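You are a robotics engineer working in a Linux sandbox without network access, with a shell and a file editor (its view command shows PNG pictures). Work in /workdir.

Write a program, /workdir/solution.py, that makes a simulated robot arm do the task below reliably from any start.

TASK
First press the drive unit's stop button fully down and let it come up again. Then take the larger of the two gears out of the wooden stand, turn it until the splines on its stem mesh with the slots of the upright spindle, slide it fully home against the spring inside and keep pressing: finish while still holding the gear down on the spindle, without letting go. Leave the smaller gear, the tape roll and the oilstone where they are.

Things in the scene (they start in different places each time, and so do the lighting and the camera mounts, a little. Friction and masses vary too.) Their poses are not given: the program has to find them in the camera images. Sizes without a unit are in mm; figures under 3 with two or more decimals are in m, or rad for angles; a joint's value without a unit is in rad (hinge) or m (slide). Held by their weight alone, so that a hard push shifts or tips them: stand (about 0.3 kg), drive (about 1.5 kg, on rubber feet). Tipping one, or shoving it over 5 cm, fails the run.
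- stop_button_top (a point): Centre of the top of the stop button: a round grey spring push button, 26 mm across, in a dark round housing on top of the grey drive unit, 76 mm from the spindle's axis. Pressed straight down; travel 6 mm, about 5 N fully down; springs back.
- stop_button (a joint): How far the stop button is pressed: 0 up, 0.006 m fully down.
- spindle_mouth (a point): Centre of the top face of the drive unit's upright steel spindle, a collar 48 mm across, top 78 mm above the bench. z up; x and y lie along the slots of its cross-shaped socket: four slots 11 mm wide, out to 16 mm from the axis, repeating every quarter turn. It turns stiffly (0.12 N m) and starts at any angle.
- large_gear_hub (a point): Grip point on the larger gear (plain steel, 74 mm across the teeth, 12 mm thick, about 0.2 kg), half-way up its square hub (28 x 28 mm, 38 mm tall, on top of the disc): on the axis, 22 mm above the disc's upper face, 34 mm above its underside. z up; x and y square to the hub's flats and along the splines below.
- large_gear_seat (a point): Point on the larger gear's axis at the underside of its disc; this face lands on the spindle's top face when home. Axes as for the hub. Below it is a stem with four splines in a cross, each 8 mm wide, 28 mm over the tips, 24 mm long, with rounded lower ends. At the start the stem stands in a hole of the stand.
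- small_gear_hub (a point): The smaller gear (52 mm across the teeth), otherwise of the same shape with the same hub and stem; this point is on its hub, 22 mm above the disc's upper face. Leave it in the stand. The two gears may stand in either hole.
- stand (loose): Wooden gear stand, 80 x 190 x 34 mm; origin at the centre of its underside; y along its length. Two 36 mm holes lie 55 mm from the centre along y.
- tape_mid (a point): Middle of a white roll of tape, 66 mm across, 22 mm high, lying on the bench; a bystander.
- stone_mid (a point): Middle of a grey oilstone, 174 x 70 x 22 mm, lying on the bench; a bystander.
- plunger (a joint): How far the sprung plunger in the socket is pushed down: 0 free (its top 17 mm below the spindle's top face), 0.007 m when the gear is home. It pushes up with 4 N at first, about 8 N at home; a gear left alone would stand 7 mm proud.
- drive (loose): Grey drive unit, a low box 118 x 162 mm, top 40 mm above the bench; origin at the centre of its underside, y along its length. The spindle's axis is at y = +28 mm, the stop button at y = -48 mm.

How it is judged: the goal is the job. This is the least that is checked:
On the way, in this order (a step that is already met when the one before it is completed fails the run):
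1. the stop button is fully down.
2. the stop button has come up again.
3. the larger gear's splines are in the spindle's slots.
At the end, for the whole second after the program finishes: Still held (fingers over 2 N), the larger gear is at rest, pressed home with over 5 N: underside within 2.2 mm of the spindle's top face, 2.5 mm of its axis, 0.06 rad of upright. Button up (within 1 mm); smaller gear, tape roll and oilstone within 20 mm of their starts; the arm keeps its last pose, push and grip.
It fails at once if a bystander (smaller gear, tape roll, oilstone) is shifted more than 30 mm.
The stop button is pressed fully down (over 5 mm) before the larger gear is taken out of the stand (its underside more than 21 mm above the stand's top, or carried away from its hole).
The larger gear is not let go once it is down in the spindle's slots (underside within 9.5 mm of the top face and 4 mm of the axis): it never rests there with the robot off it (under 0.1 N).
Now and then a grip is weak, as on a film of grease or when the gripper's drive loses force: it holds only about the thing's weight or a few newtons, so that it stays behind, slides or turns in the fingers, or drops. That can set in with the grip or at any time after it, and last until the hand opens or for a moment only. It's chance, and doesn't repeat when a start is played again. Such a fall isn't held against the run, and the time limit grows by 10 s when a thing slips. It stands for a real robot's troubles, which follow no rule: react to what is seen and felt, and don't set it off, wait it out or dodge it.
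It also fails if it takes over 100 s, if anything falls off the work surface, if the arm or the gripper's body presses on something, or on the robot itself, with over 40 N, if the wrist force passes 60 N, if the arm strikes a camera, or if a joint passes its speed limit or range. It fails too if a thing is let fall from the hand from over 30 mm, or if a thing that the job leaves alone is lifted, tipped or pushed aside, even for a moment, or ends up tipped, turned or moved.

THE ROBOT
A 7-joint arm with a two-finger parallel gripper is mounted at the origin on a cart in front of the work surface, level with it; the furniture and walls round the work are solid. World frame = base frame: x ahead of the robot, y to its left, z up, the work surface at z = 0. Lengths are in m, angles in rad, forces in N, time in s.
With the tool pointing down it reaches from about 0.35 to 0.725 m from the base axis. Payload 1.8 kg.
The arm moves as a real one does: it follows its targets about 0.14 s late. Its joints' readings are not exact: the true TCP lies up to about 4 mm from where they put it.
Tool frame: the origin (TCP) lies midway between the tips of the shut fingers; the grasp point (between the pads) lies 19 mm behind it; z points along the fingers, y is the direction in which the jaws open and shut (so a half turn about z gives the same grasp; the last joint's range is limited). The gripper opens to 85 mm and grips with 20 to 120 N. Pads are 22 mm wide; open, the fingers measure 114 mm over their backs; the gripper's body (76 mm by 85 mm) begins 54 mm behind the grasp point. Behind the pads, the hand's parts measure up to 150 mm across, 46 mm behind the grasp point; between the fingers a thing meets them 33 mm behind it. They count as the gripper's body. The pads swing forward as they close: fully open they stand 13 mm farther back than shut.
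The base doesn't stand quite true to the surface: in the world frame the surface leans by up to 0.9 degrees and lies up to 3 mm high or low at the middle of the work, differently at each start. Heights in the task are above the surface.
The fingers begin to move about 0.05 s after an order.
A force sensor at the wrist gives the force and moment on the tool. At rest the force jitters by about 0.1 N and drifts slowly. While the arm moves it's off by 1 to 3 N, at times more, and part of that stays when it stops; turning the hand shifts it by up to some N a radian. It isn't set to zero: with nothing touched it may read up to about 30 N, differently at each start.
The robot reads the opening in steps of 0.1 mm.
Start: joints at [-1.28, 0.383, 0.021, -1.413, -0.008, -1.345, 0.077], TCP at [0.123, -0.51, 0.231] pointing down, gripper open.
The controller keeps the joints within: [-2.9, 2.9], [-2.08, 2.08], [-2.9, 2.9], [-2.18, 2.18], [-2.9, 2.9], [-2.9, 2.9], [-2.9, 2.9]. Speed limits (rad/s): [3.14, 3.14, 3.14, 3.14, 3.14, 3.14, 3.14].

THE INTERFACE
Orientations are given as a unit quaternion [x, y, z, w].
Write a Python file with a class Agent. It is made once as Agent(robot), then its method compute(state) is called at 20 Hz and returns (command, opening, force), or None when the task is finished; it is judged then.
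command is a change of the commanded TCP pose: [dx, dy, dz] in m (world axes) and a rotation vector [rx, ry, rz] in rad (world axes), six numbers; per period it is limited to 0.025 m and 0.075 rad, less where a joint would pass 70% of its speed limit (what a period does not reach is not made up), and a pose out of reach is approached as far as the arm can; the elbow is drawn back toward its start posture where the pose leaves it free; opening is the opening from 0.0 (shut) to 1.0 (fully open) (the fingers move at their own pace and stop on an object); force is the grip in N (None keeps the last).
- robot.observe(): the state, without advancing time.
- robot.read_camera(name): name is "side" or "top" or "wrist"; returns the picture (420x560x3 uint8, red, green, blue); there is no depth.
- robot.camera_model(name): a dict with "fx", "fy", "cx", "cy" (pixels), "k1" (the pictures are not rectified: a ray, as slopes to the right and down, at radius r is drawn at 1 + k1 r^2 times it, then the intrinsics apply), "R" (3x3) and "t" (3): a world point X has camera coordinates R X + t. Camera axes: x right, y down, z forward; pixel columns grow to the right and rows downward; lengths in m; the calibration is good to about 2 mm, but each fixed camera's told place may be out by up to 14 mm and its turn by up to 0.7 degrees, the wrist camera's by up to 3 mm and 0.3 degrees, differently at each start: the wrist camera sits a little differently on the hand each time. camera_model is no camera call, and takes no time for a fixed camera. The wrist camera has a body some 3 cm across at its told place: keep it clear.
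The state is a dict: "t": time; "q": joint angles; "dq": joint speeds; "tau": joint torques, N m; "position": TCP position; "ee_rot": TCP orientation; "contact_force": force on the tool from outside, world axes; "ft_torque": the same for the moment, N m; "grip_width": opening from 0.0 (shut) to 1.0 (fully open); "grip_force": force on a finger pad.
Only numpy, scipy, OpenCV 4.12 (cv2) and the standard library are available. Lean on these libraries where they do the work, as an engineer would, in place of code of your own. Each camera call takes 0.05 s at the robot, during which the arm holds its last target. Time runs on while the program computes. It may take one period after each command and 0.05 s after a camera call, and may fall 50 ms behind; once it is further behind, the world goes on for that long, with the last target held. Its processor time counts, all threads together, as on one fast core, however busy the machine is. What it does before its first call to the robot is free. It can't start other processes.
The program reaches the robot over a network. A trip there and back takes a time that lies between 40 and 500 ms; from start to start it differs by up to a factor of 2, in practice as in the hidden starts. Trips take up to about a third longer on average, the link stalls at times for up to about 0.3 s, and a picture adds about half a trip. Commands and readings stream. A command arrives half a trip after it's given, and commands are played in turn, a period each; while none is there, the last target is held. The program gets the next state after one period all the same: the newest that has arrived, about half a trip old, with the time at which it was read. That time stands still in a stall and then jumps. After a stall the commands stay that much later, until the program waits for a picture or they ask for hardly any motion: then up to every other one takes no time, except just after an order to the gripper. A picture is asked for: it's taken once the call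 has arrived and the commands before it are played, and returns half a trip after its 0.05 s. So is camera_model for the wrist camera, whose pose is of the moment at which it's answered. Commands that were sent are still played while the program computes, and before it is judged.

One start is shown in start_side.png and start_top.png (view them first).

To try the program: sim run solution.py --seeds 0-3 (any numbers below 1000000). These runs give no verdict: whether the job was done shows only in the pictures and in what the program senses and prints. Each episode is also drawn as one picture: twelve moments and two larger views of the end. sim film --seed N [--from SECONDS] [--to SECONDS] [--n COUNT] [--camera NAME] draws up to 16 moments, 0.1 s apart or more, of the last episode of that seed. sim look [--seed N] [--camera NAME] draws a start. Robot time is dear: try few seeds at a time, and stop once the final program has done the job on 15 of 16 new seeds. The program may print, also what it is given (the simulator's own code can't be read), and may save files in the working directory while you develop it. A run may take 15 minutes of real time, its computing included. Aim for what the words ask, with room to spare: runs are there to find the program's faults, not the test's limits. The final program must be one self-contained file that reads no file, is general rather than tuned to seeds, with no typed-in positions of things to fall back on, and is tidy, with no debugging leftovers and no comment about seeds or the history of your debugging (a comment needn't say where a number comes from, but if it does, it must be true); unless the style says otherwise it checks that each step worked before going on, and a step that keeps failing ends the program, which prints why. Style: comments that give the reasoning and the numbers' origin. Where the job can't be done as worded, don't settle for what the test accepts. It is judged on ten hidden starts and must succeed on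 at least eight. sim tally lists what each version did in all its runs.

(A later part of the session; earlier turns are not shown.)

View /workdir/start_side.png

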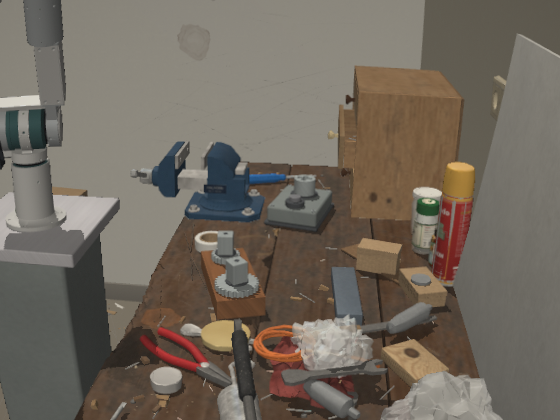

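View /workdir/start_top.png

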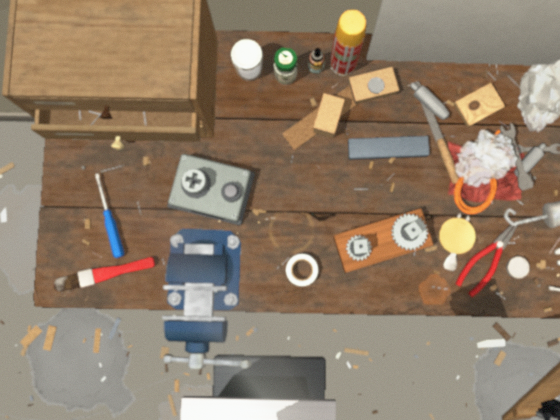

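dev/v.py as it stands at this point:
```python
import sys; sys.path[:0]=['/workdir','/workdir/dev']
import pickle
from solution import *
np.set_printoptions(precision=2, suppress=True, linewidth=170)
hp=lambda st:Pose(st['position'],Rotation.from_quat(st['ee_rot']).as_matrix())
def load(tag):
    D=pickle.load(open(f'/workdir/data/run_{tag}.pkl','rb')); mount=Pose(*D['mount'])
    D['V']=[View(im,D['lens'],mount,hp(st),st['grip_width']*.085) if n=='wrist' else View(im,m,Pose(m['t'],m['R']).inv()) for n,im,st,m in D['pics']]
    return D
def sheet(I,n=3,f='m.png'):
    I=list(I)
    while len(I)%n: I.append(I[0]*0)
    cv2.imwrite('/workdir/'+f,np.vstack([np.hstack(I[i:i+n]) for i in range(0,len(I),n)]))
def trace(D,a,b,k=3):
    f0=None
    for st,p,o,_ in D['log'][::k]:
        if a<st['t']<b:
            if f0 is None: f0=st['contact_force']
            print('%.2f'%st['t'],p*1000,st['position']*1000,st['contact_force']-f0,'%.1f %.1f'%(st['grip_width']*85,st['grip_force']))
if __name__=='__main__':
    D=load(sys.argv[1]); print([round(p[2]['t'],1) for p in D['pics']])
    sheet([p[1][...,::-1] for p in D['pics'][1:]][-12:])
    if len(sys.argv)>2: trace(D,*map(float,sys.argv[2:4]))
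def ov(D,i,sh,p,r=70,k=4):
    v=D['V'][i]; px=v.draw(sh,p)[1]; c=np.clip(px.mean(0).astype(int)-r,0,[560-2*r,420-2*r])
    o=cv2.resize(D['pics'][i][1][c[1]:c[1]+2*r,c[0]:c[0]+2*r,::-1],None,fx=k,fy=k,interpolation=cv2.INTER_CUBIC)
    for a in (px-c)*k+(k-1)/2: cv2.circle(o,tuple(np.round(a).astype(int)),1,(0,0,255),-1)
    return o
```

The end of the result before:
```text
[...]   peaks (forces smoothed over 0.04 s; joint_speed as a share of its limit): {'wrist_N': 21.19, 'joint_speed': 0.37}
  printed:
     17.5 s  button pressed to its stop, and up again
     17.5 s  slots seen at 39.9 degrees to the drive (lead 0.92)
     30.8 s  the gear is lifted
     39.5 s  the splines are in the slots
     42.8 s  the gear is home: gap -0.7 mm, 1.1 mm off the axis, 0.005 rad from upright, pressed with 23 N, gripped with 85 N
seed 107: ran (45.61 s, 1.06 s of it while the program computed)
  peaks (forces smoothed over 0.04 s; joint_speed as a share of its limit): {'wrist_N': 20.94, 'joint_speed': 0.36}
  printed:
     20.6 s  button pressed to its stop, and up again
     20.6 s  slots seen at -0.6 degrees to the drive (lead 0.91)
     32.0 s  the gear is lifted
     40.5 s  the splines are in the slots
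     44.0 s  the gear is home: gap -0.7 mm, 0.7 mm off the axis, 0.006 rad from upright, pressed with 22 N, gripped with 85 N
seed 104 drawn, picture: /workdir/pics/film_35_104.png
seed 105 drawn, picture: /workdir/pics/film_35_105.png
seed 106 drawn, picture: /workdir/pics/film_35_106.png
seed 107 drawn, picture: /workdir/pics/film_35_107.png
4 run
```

```bash
cd /workdir && sim run solution.py --seeds 108-111
```

```text
seed 108: ran (49.17 s, 1.17 s of it while the program computed)
  peaks (forces smoothed over 0.04 s; joint_speed as a share of its limit): {'wrist_N': 21.91, 'joint_speed': 0.36}
  printed:
     19.4 s  button pressed to its stop, and up again
     19.4 s  slots seen at 67.7 degrees to the drive (lead 0.79)
     33.5 s  the gear is lifted
     43.3 s  the splines are in the slots
     47.4 s  the gear is home: gap -1.3 mm, 0.3 mm off the axis, 0.001 rad from upright, pressed with 23 N, gripped with 85 N
seed 109: ran (45.61 s, 1.15 s of it while the program computed)
  peaks (forces smoothed over 0.04 s; joint_speed as a share of its limit): {'wrist_N': 21.12, 'joint_speed': 0.36}
  printed:
     18.5 s  button pressed to its stop, and up again
     18.5 s  slots seen at 8.3 degrees to the drive (lead 0.75)
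     32.1 s  the gear is lifted
     40.3 s  the splines are in the slots
     44.0 s  the gear is home: gap -1.2 mm, 0.7 mm off the axis, 0.007 rad from upright, pressed with 22 N, gripped with 85 N
seed 110: ran (43.33 s, 1.08 s of it while the program computed)
  peaks (forces smoothed over 0.04 s; joint_speed as a share of its limit): {'wrist_N': 21.88, 'joint_speed': 0.4}
  printed:
     17.8 s  button pressed to its stop, and up again
     17.8 s  slots seen at 68.0 degrees to the drive (lead 0.96)
     30.3 s  the gear is lifted
     38.2 s  the splines are in the slots
     41.7 s  the gear is home: gap -0.6 mm, 0.8 mm off the axis, 0.004 rad from upright, pressed with 23 N, gripped with 85 N
seed 111: ran (48.31 s, 1.15 s of it while the program computed)
  peaks (forces smoothed over 0.04 s; joint_speed as a share of its limit): {'wrist_N': 22.29, 'joint_speed': 0.36}
  printed:
     19.7 s  button pressed to its stop, and up again
     19.7 s  slots seen at 23.1 degrees to the drive (lead 0.68)
     32.5 s  the gear is lifted
     42.5 s  the splines are in the slots
     46.5 s  the gear is home: gap -1.6 mm, 0.8 mm off the axis, 0.009 rad from upright, pressed with 23 N, gripped with 85 N
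seed 108 drawn, picture: /workdir/pics/film_39_108.png
seed 109 drawn, picture: /workdir/pics/film_39_109.png
seed 110 drawn, picture: /workdir/pics/film_39_110.png
seed 111 drawn, picture: /workdir/pics/film_39_111.png
4 run
```

```bash
cd /workdir && sim run solution.py --seeds 112-115
```

```text
seed 112: ran (44.28 s, 1.02 s of it while the program computed)
  peaks (forces smoothed over 0.04 s; joint_speed as a share of its limit): {'wrist_N': 22.2, 'joint_speed': 0.36}
  printed:
     17.8 s  button pressed to its stop, and up again
     17.8 s  slots seen at 80.6 degrees to the drive (lead 0.90)
     31.1 s  the gear is lifted
     39.3 s  the splines are in the slots
     42.7 s  the gear is home: gap -1.0 mm, 0.7 mm off the axis, 0.005 rad from upright, pressed with 23 N, gripped with 85 N
seed 113: ran (49.29 s, 1.26 s of it while the program computed)
  peaks (forces smoothed over 0.04 s; joint_speed as a share of its limit): {'wrist_N': 23.34, 'joint_speed': 0.36}
  printed:
     20.3 s  button pressed to its stop, and up again
     20.3 s  slots seen at 86.4 degrees to the drive (lead 0.75)
     33.9 s  the gear is lifted
     43.4 s  the splines are in the slots
     47.4 s  the gear is home: gap -0.3 mm, 0.7 mm off the axis, 0.001 rad from upright, pressed with 24 N, gripped with 85 N
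seed 114: ran (46.98 s, 1.18 s of it while the program computed)
  peaks (forces smoothed over 0.04 s; joint_speed as a share of its limit): {'wrist_N': 21.76, 'joint_speed': 0.36}
  printed:
     19.4 s  button pressed to its stop, and up again
     19.4 s  slots seen at 9.4 degrees to the drive (lead 0.87)
     33.1 s  the gear is lifted
     41.2 s  the splines are in the slots
     45.2 s  the gear is home: gap -1.2 mm, 0.8 mm off the axis, 0.006 rad from upright, pressed with 23 N, gripped with 85 N
seed 115: ran (44.45 s, 1.09 s of it while the program computed)
  peaks (forces smoothed over 0.04 s; joint_speed as a share of its limit): {'wrist_N': 21.08, 'joint_speed': 0.36}
  printed:
     18.4 s  button pressed to its stop, and up again
     18.4 s  slots seen at 46.9 degrees to the drive (lead 0.79)
     31.4 s  the gear is lifted
     39.0 s  the splines are in the slots
     42.8 s  the gear is home: gap -0.5 mm, 0.9 mm off the axis, 0.004 rad from upright, pressed with 22 N, gripped with 85 N
seed 112 drawn, picture: /workdir/pics/film_43_112.png
seed 113 drawn, picture: /workdir/pics/film_43_113.png
seed 114 drawn, picture: /workdir/pics/film_43_114.png
seed 115 drawn, picture: /workdir/pics/film_43_115.png
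4 run
```

```bash
cd /workdir && sim run solution.py --seeds 116-119; sim tally | tail -8
```

```text
seed 116: ran (44.96 s, 1.08 s of it while the program computed)
  peaks (forces smoothed over 0.04 s; joint_speed as a share of its limit): {'wrist_N': 21.97, 'joint_speed': 0.36}
  printed:
     17.9 s  button pressed to its stop, and up again
     17.9 s  slots seen at 23.6 degrees to the drive (lead 0.71)
     32.2 s  the gear is lifted
     39.8 s  the splines are in the slots
     43.3 s  the gear is home: gap -0.5 mm, 1.4 mm off the axis, 0.005 rad from upright, pressed with 23 N, gripped with 85 N
seed 117: ran (50.05 s, 1.19 s of it while the program computed)
  peaks (forces smoothed over 0.04 s; joint_speed as a share of its limit): {'wrist_N': 20.82, 'joint_speed': 0.36}
  printed:
     21.2 s  button pressed to its stop, and up again
     21.2 s  slots seen at 1.4 degrees to the drive (lead 0.80)
     34.5 s  the gear is lifted
     44.6 s  the splines are in the slots
     48.3 s  the gear is home: gap -0.7 mm, 0.9 mm off the axis, 0.001 rad from upright, pressed with 22 N, gripped with 85 N
seed 118: ran (46.03 s, 1.17 s of it while the program computed)
  peaks (forces smoothed over 0.04 s; joint_speed as a share of its limit): {'wrist_N': 20.65, 'joint_speed': 0.36}
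  printed:
     18.9 s  button pressed to its stop, and up again
     18.9 s  slots seen at 2.0 degrees to the drive (lead 0.71)
     32.0 s  the gear is lifted
     40.8 s  the splines are in the slots
     44.3 s  the gear is home: gap -0.5 mm, 0.9 mm off the axis, 0.002 rad from upright, pressed with 22 N, gripped with 85 N
seed 119: ran (50.33 s, 2.02 s of it while the program computed)
  peaks (forces smoothed over 0.04 s; joint_speed as a share of its limit): {'wrist_N': 20.65, 'joint_speed': 0.36}
  printed:
     20.4 s  button pressed to its stop, and up again
     20.4 s  slots seen at 10.0 degrees to the drive (lead 0.81)
     35.2 s  the gear is lifted
     43.9 s  the splines are in the slots
     48.6 s  the gear is home: gap -0.3 mm, 1.2 mm off the axis, 0.005 rad from upright, pressed with 22 N, gripped with 85 N
seed 116 drawn, picture: /workdir/pics/film_47_116.png
seed 117 drawn, picture: /workdir/pics/film_47_117.png
seed 118 drawn, picture: /workdir/pics/film_47_118.png
seed 119 drawn, picture: /workdir/pics/film_47_119.png
4 run
version 10, dev/rec.py: 3 runs, on seeds 5,7,9; peak wrist force 22 N, highest fall 56 mm, largest shift of a thing to be left alone 9 mm
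version 11, dev/rec.py: 1 runs, on seeds 9; peak wrist force 26 N, highest fall 56 mm, largest shift of a thing to be left alone 3 mm
version 12, dev/rec.py: 1 runs, on seeds 9; peak wrist force 21 N, highest fall 40 mm, largest shift of a thing to be left alone 1 mm
version 13, dev/rec.py: 1 runs, on seeds 10; peak wrist force 21 N, highest fall 0 mm, largest shift of a thing to be left alone 0 mm
version 14, dev/rec.py: 1 runs, on seeds 11; peak wrist force 21 N, highest fall 9 mm, largest shift of a thing to be left alone 0 mm
version 15, solution.py: 4 runs, on seeds 100-103; peak wrist force 23 N, highest fall 0 mm, largest shift of a thing to be left alone 0 mm
version 16, dev/rec.py: 1 runs, on seeds 101; peak wrist force 21 N, highest fall 0 mm, largest shift of a thing to be left alone 0 mm
version 17, solution.py as it stands: 16 runs, on seeds 104-119; peak wrist force 23 N, highest fall 0 mm, largest shift of a thing to be left alone 1 mm
```

```bash
cd /workdir && python3 - <<'E'
import cv2,glob,numpy as np
for k,rng in enumerate((range(104,112),range(112,120))):
    T=[]
    for s in rng:
        im=cv2.imread(glob.glob(f'pics/film_*_{s}.png')[0])[675:]
        im=cv2.resize(im,None,fx=0.7,fy=0.7,interpolation=cv2.INTER_AREA); cv2.putText(im,str(s),(100,30),0,1,(0,255,255),2); T.append(im)
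    cv2.imwrite(f'end{k}.png',np.vstack([np.hstack(T[i:i+2]) for i in range(0,8,2)]))
E
sim film --seed 119 --from 42 --to 50.3 --n 8 --camera wrist
```

View /workdir/end0.png

View /workdir/end1.png

```text
picture: /workdir/pics/part_5_119.png
```

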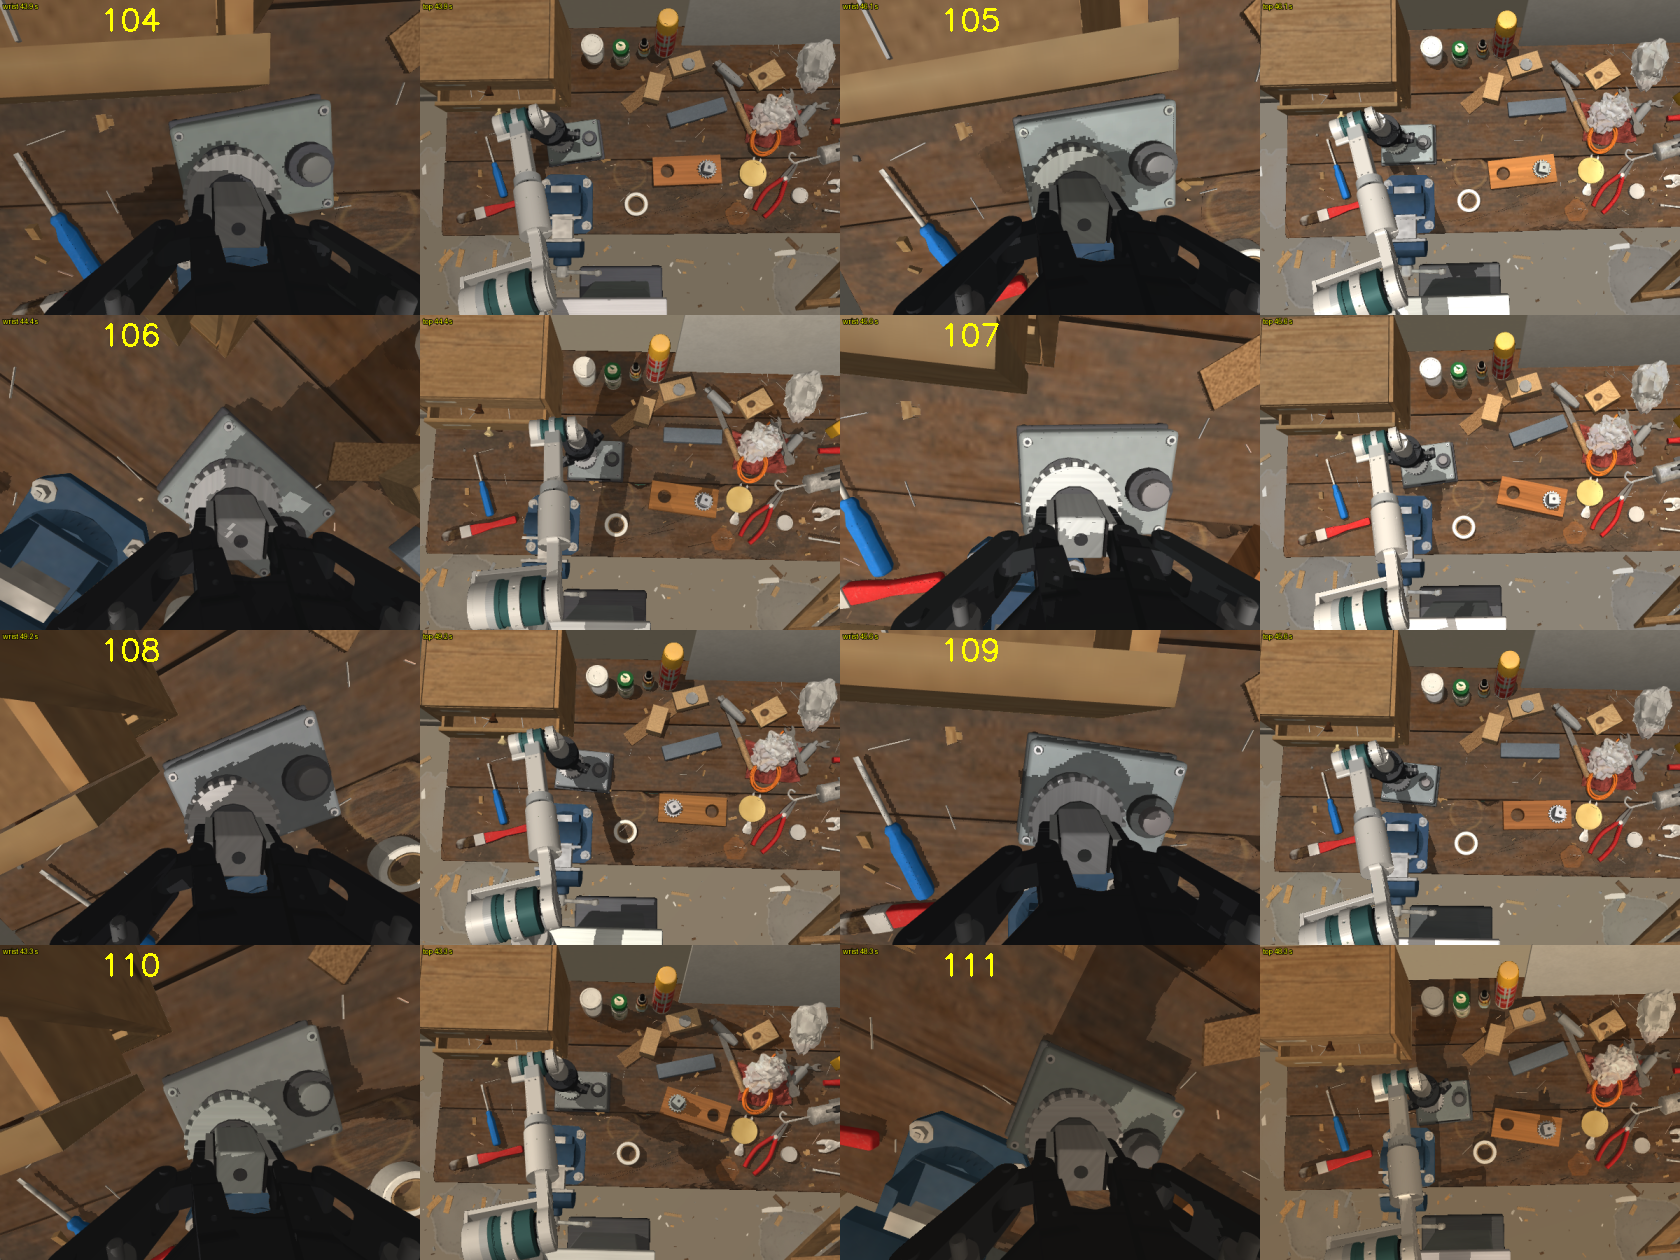

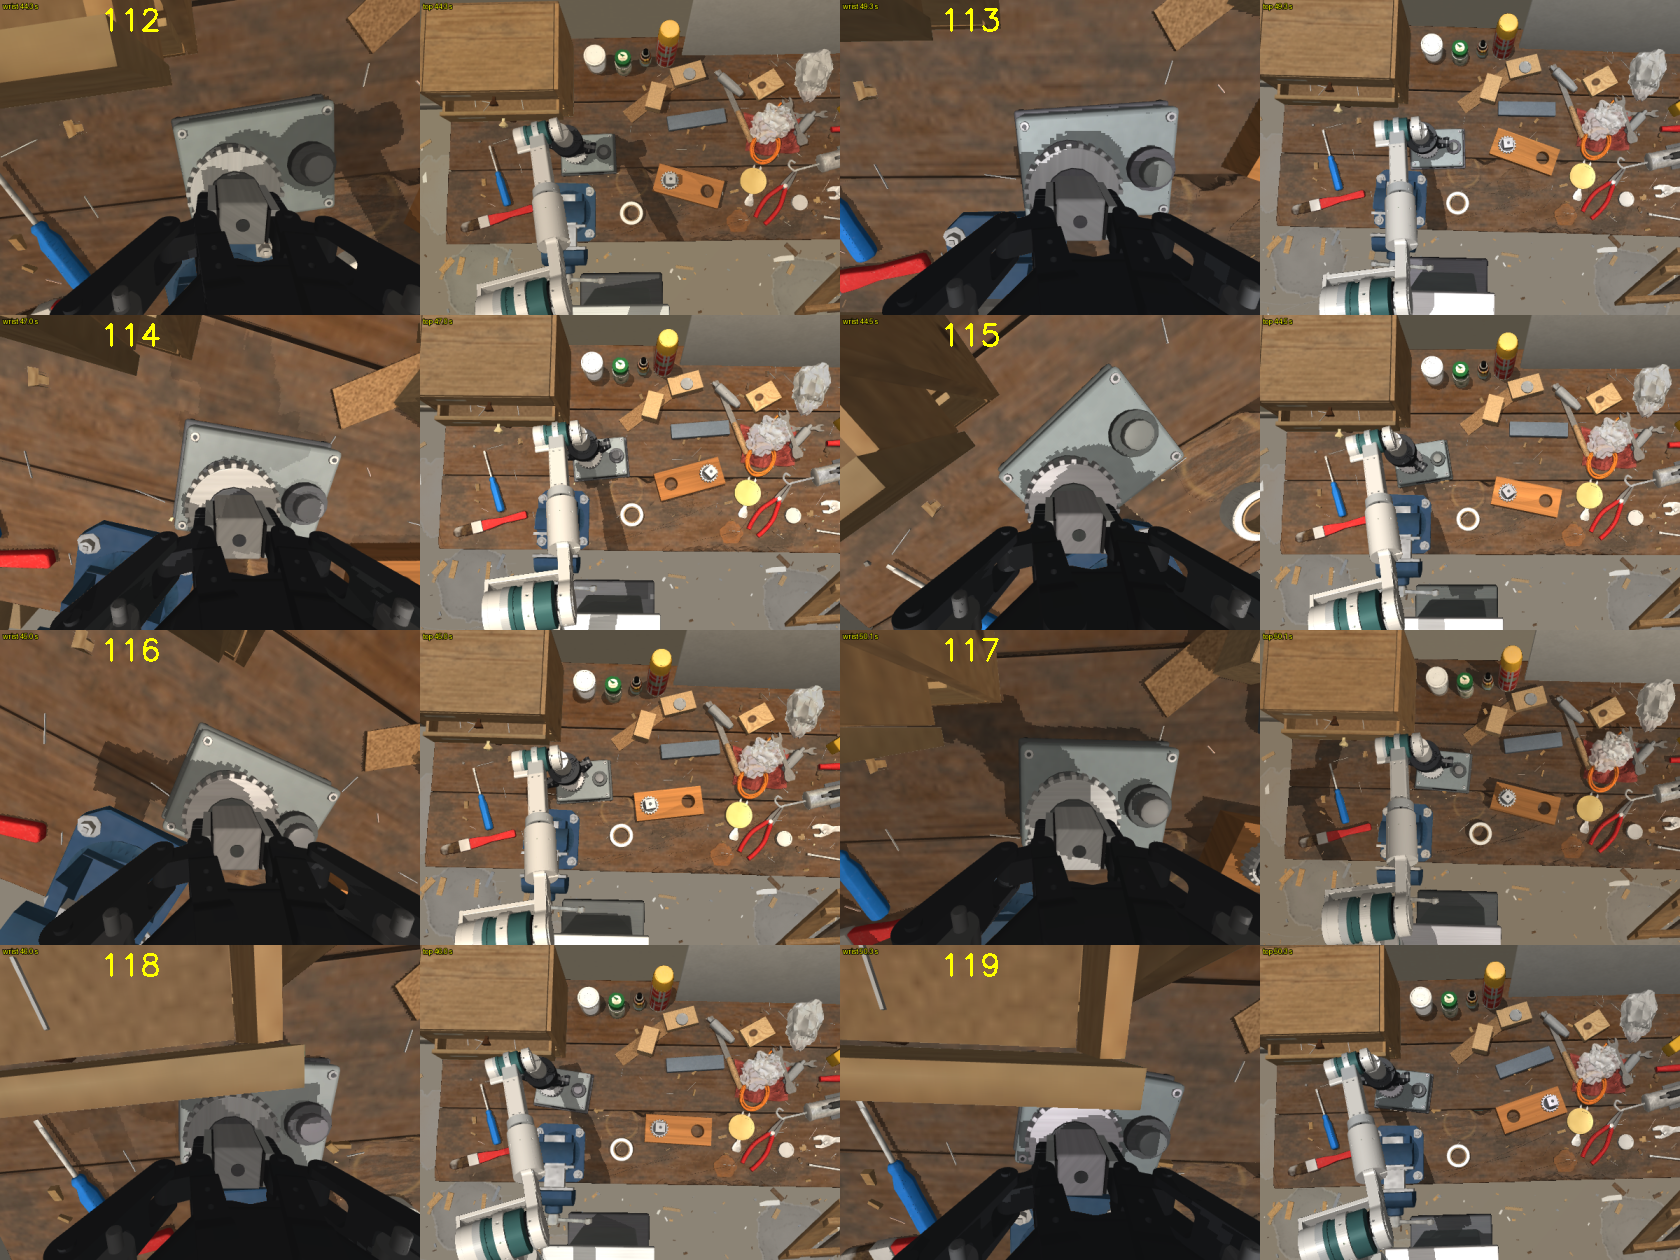

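View /workdir/pics/part_5_119.png

```bash
cd /workdir && sim film --seed 119 --from 50.2 --to 50.3 --n 1 --camera side; python3 -c "
import pickle,numpy as np
D=pickle.load(open('data/run_135707.pkl','rb')); print(D['mount0'], D['lens'])"; ls dev
```

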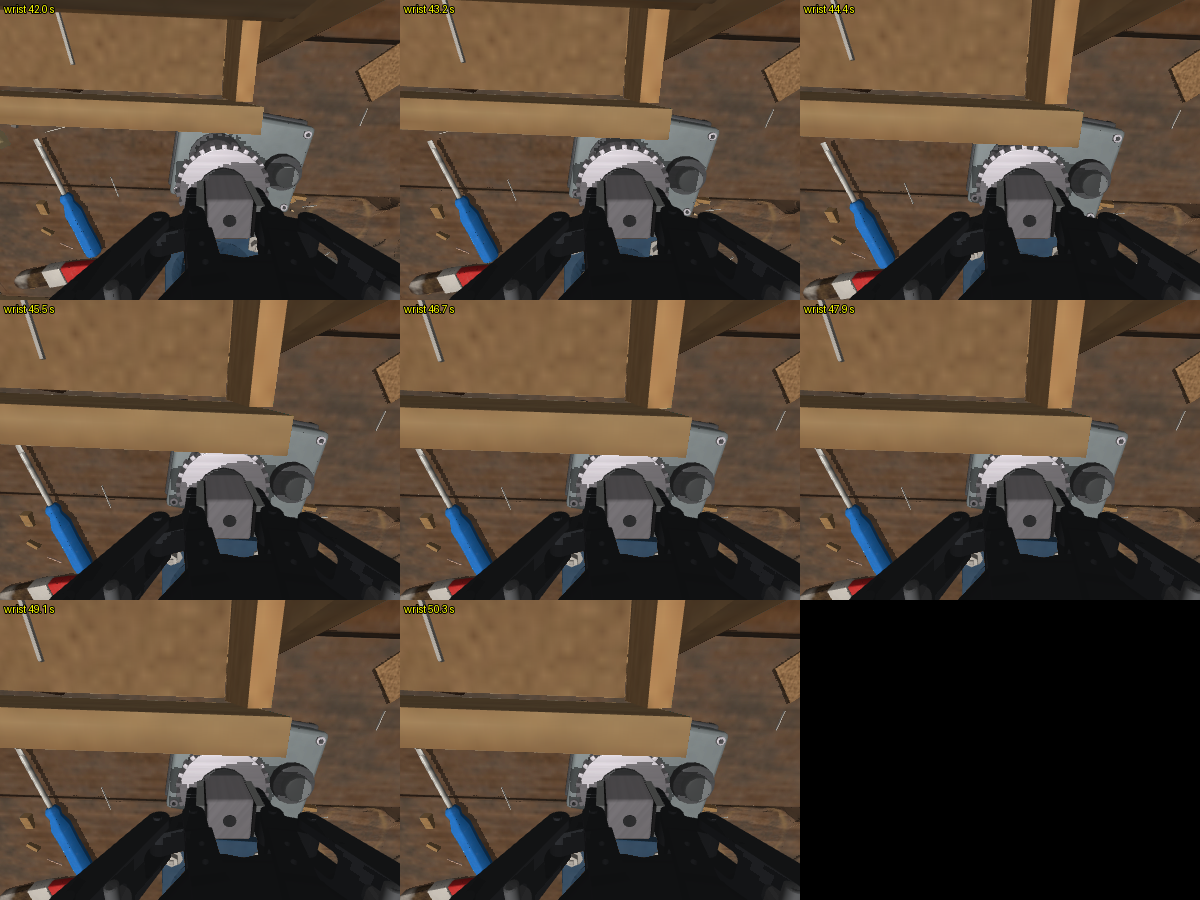

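```text
picture: /workdir/pics/part_6_119.png
(array([ 0.07321404, -0.01698352, -0.14345977]), array([[-1.51319595e-04, -9.57983161e-01, -2.86824407e-01],
       [ 9.99999955e-01, -7.02767511e-05, -2.92846919e-04],
       [ 2.60385330e-04, -2.86824438e-01,  9.57983128e-01]])) {'fx': 323.13040922588647, 'fy': 323.13040922588647, 'cx': 284.5483207935426, 'cy': 209.62000627314777, 'k1': -0.07628703965930311, 'R': array([[-0.97186121, -0.23514496, -0.01387965],
       [-0.2289242 ,  0.92898411,  0.29083023],
       [-0.05549329,  0.28582401, -0.95667399]]), 't': array([0.02678442, 0.46587686, 0.52895873])}
go.sh
p0.py
p1.py
p2.py
r0.py
r1.py
r2.py
r3.py
r4.py
r5.py
r6.py
rec.py
share
solution_dbg.py
suffix.py
t1.py
t10.py
t11.py
t2.py
t3.py
t4.py
t5.py
t6.py
t7.py
t8.py
t9.py
u.py
v.py
v1_simple.py
vis.py
x1.py
x2.py
x3.py
x4.py
x5.py
x6.py
```

```bash
cd /workdir && ls pics | head -20; ls pics | wc -l; ls data | head -30; ls data | wc -l; sim look --seed 119 --camera top; sim look --seed 118 --camera top; grep -l "look" dev/*.py | head; sed -n 1,40p dev/u.py
```

```text
film_10_20.png
film_10_23.png
film_10_3.png
film_16_4.png
film_16_5.png
film_16_6.png
film_16_7.png
film_16_8.png
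film_16_9.png
film_17_1.png
film_19_2.png
film_19_5.png
film_1_0.png
film_20_5.png
film_21_9.png
film_22_7.png
film_23_9.png
film_24_9.png
film_25_10.png
film_26_11.png
117
p0.pkl
p1.pkl
p2.pkl
run_002121.pkl
run_004886.pkl
run_019704.pkl
run_030260.pkl
run_035598.pkl
run_042044.pkl
run_060082.pkl
run_066897.pkl
run_067863.pkl
run_099748.pkl
run_135707.pkl
run_142198.pkl
run_148506.pkl
run_174307.pkl
run_231304.pkl
18
picture: /workdir/pics/look_64.png
picture: /workdir/pics/look_65.png
dev/rec.py
dev/solution_dbg.py
dev/v1_simple.py
dev/x1.py
import pickle,cv2,numpy as np
from scipy.spatial.transform import Rotation as Ro
from scipy.optimize import least_squares
np.set_printoptions(precision=4, suppress=True, linewidth=160)
def proj(m,X):
    c=X@m['R'].T+m['t']; s=c[...,:2]/c[...,2:]; s=s*(1+m['k1']*(s**2).sum(-1,keepdims=True))
    return s*[m['fx'],m['fy']]+[m['cx'],m['cy']]
def rect(img,m,c,z,half,res,yaw=0):
    a=np.arange(half,-half-1e-9,-res)
    x,y=np.meshgrid(a,a,indexing='ij')
    X=np.stack([c[0]+x*np.cos(yaw)-y*np.sin(yaw),c[1]+x*np.sin(yaw)+y*np.cos(yaw),z+0*x],-1)
    return cv2.remap(img,proj(m,X).astype(np.float32),None,cv2.INTER_CUBIC)[...,::-1].copy()
def fixpose(P):
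    im,m,st=P[0]; R=Ro.from_quat(st['ee_rot']).as_matrix()
    Rc=R.T@m['R'].T; pc=R.T@(-m['R'].T@m['t']-st['position'])
    out=[]
    for im,_,st in P:
        R=Ro.from_quat(st['ee_rot']).as_matrix(); mm=dict(m); mm['R']=(R@Rc).T; mm['t']=-mm['R']@(st['position']+R@pc)
        out.append((im,mm,st))
    return out
```

```bash
cd /workdir && cat > /tmp/d.py <<'E'
import sys,glob,re; sys.path.insert(0,'dev')
from v import *
D=pickle.load(open('data/run_135707.pkl','rb')); n,ref,st,m=D['pics'][0]
sift=cv2.SIFT_create(); g=lambda im:cv2.equalizeHist(cv2.cvtColor(im,cv2.COLOR_RGB2GRAY))
k0,d0=sift.detectAndCompute(g(ref),None); out=[]
for f in sorted(glob.glob('pics/look_*.png'),key=lambda f:int(re.findall(r'\d+',f)[0])):
    im=cv2.imread(f)[...,::-1].copy()
    if im.shape!=ref.shape: continue
    k,d=sift.detectAndCompute(g(im),None)
    M=[a for a,b in cv2.BFMatcher().knnMatch(d,d0,k=2) if a.distance<0.75*b.distance]
    if len(M)<25: continue
    H,inl=cv2.findHomography(np.float32([k[a.queryIdx].pt for a in M]),np.float32([k0[a.trainIdx].pt for a in M]),cv2.RANSAC,1.5)
    if inl.sum()<20: continue
    try: p=(survey(View(cv2.warpPerspective(im,H,(560,420)),m,Pose(m['t'],m['R']).inv()),DRIVE_FROM_AFAR,'d')@MOUTH).p*1e3
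    except Failure: continue
    out.append((p[0],p[1],f[10:-4]))
out.sort(reverse=True); print(len(out))
for o in out[:14]: print('%.0f %.0f %s'%o)
print([o for o in out if o[2] in('64','65')]); a=np.array([o[:2] for o in out]); print(a.min(0),a.max(0))
E
python3 /tmp/d.py
```

```text
61
603 126 64
603 49 13
603 85 5
602 61 56
601 136 65
601 130 31
597 33 36
597 127 16
596 130 60
596 80 55
595 113 52
595 44 20
595 92 6
595 34 51
[(np.float64(602.8801650211266), np.float64(125.65527353666387), '64'), (np.float64(601.3801650211266), np.float64(135.65527353666386), '65')]
[560.03  23.96] [602.88 142.16]
```

```bash
cd /workdir && rm -f end0.png end1.png m.png && grep -n -i -E "dbg|seed|debug|open\(|pickle|import " solution.py; sim tally | tail -1
```

```text
11:from collections import deque
12:from itertools import product
14:import cv2
15:import numpy as np
16:from scipy.optimize import least_squares
17:from scipy.spatial.transform import Rotation
version 17, solution.py as it stands: 16 runs, on seeds 104-119; peak wrist force 23 N, highest fall 0 mm, largest shift of a thing to be left alone 1 mm
```

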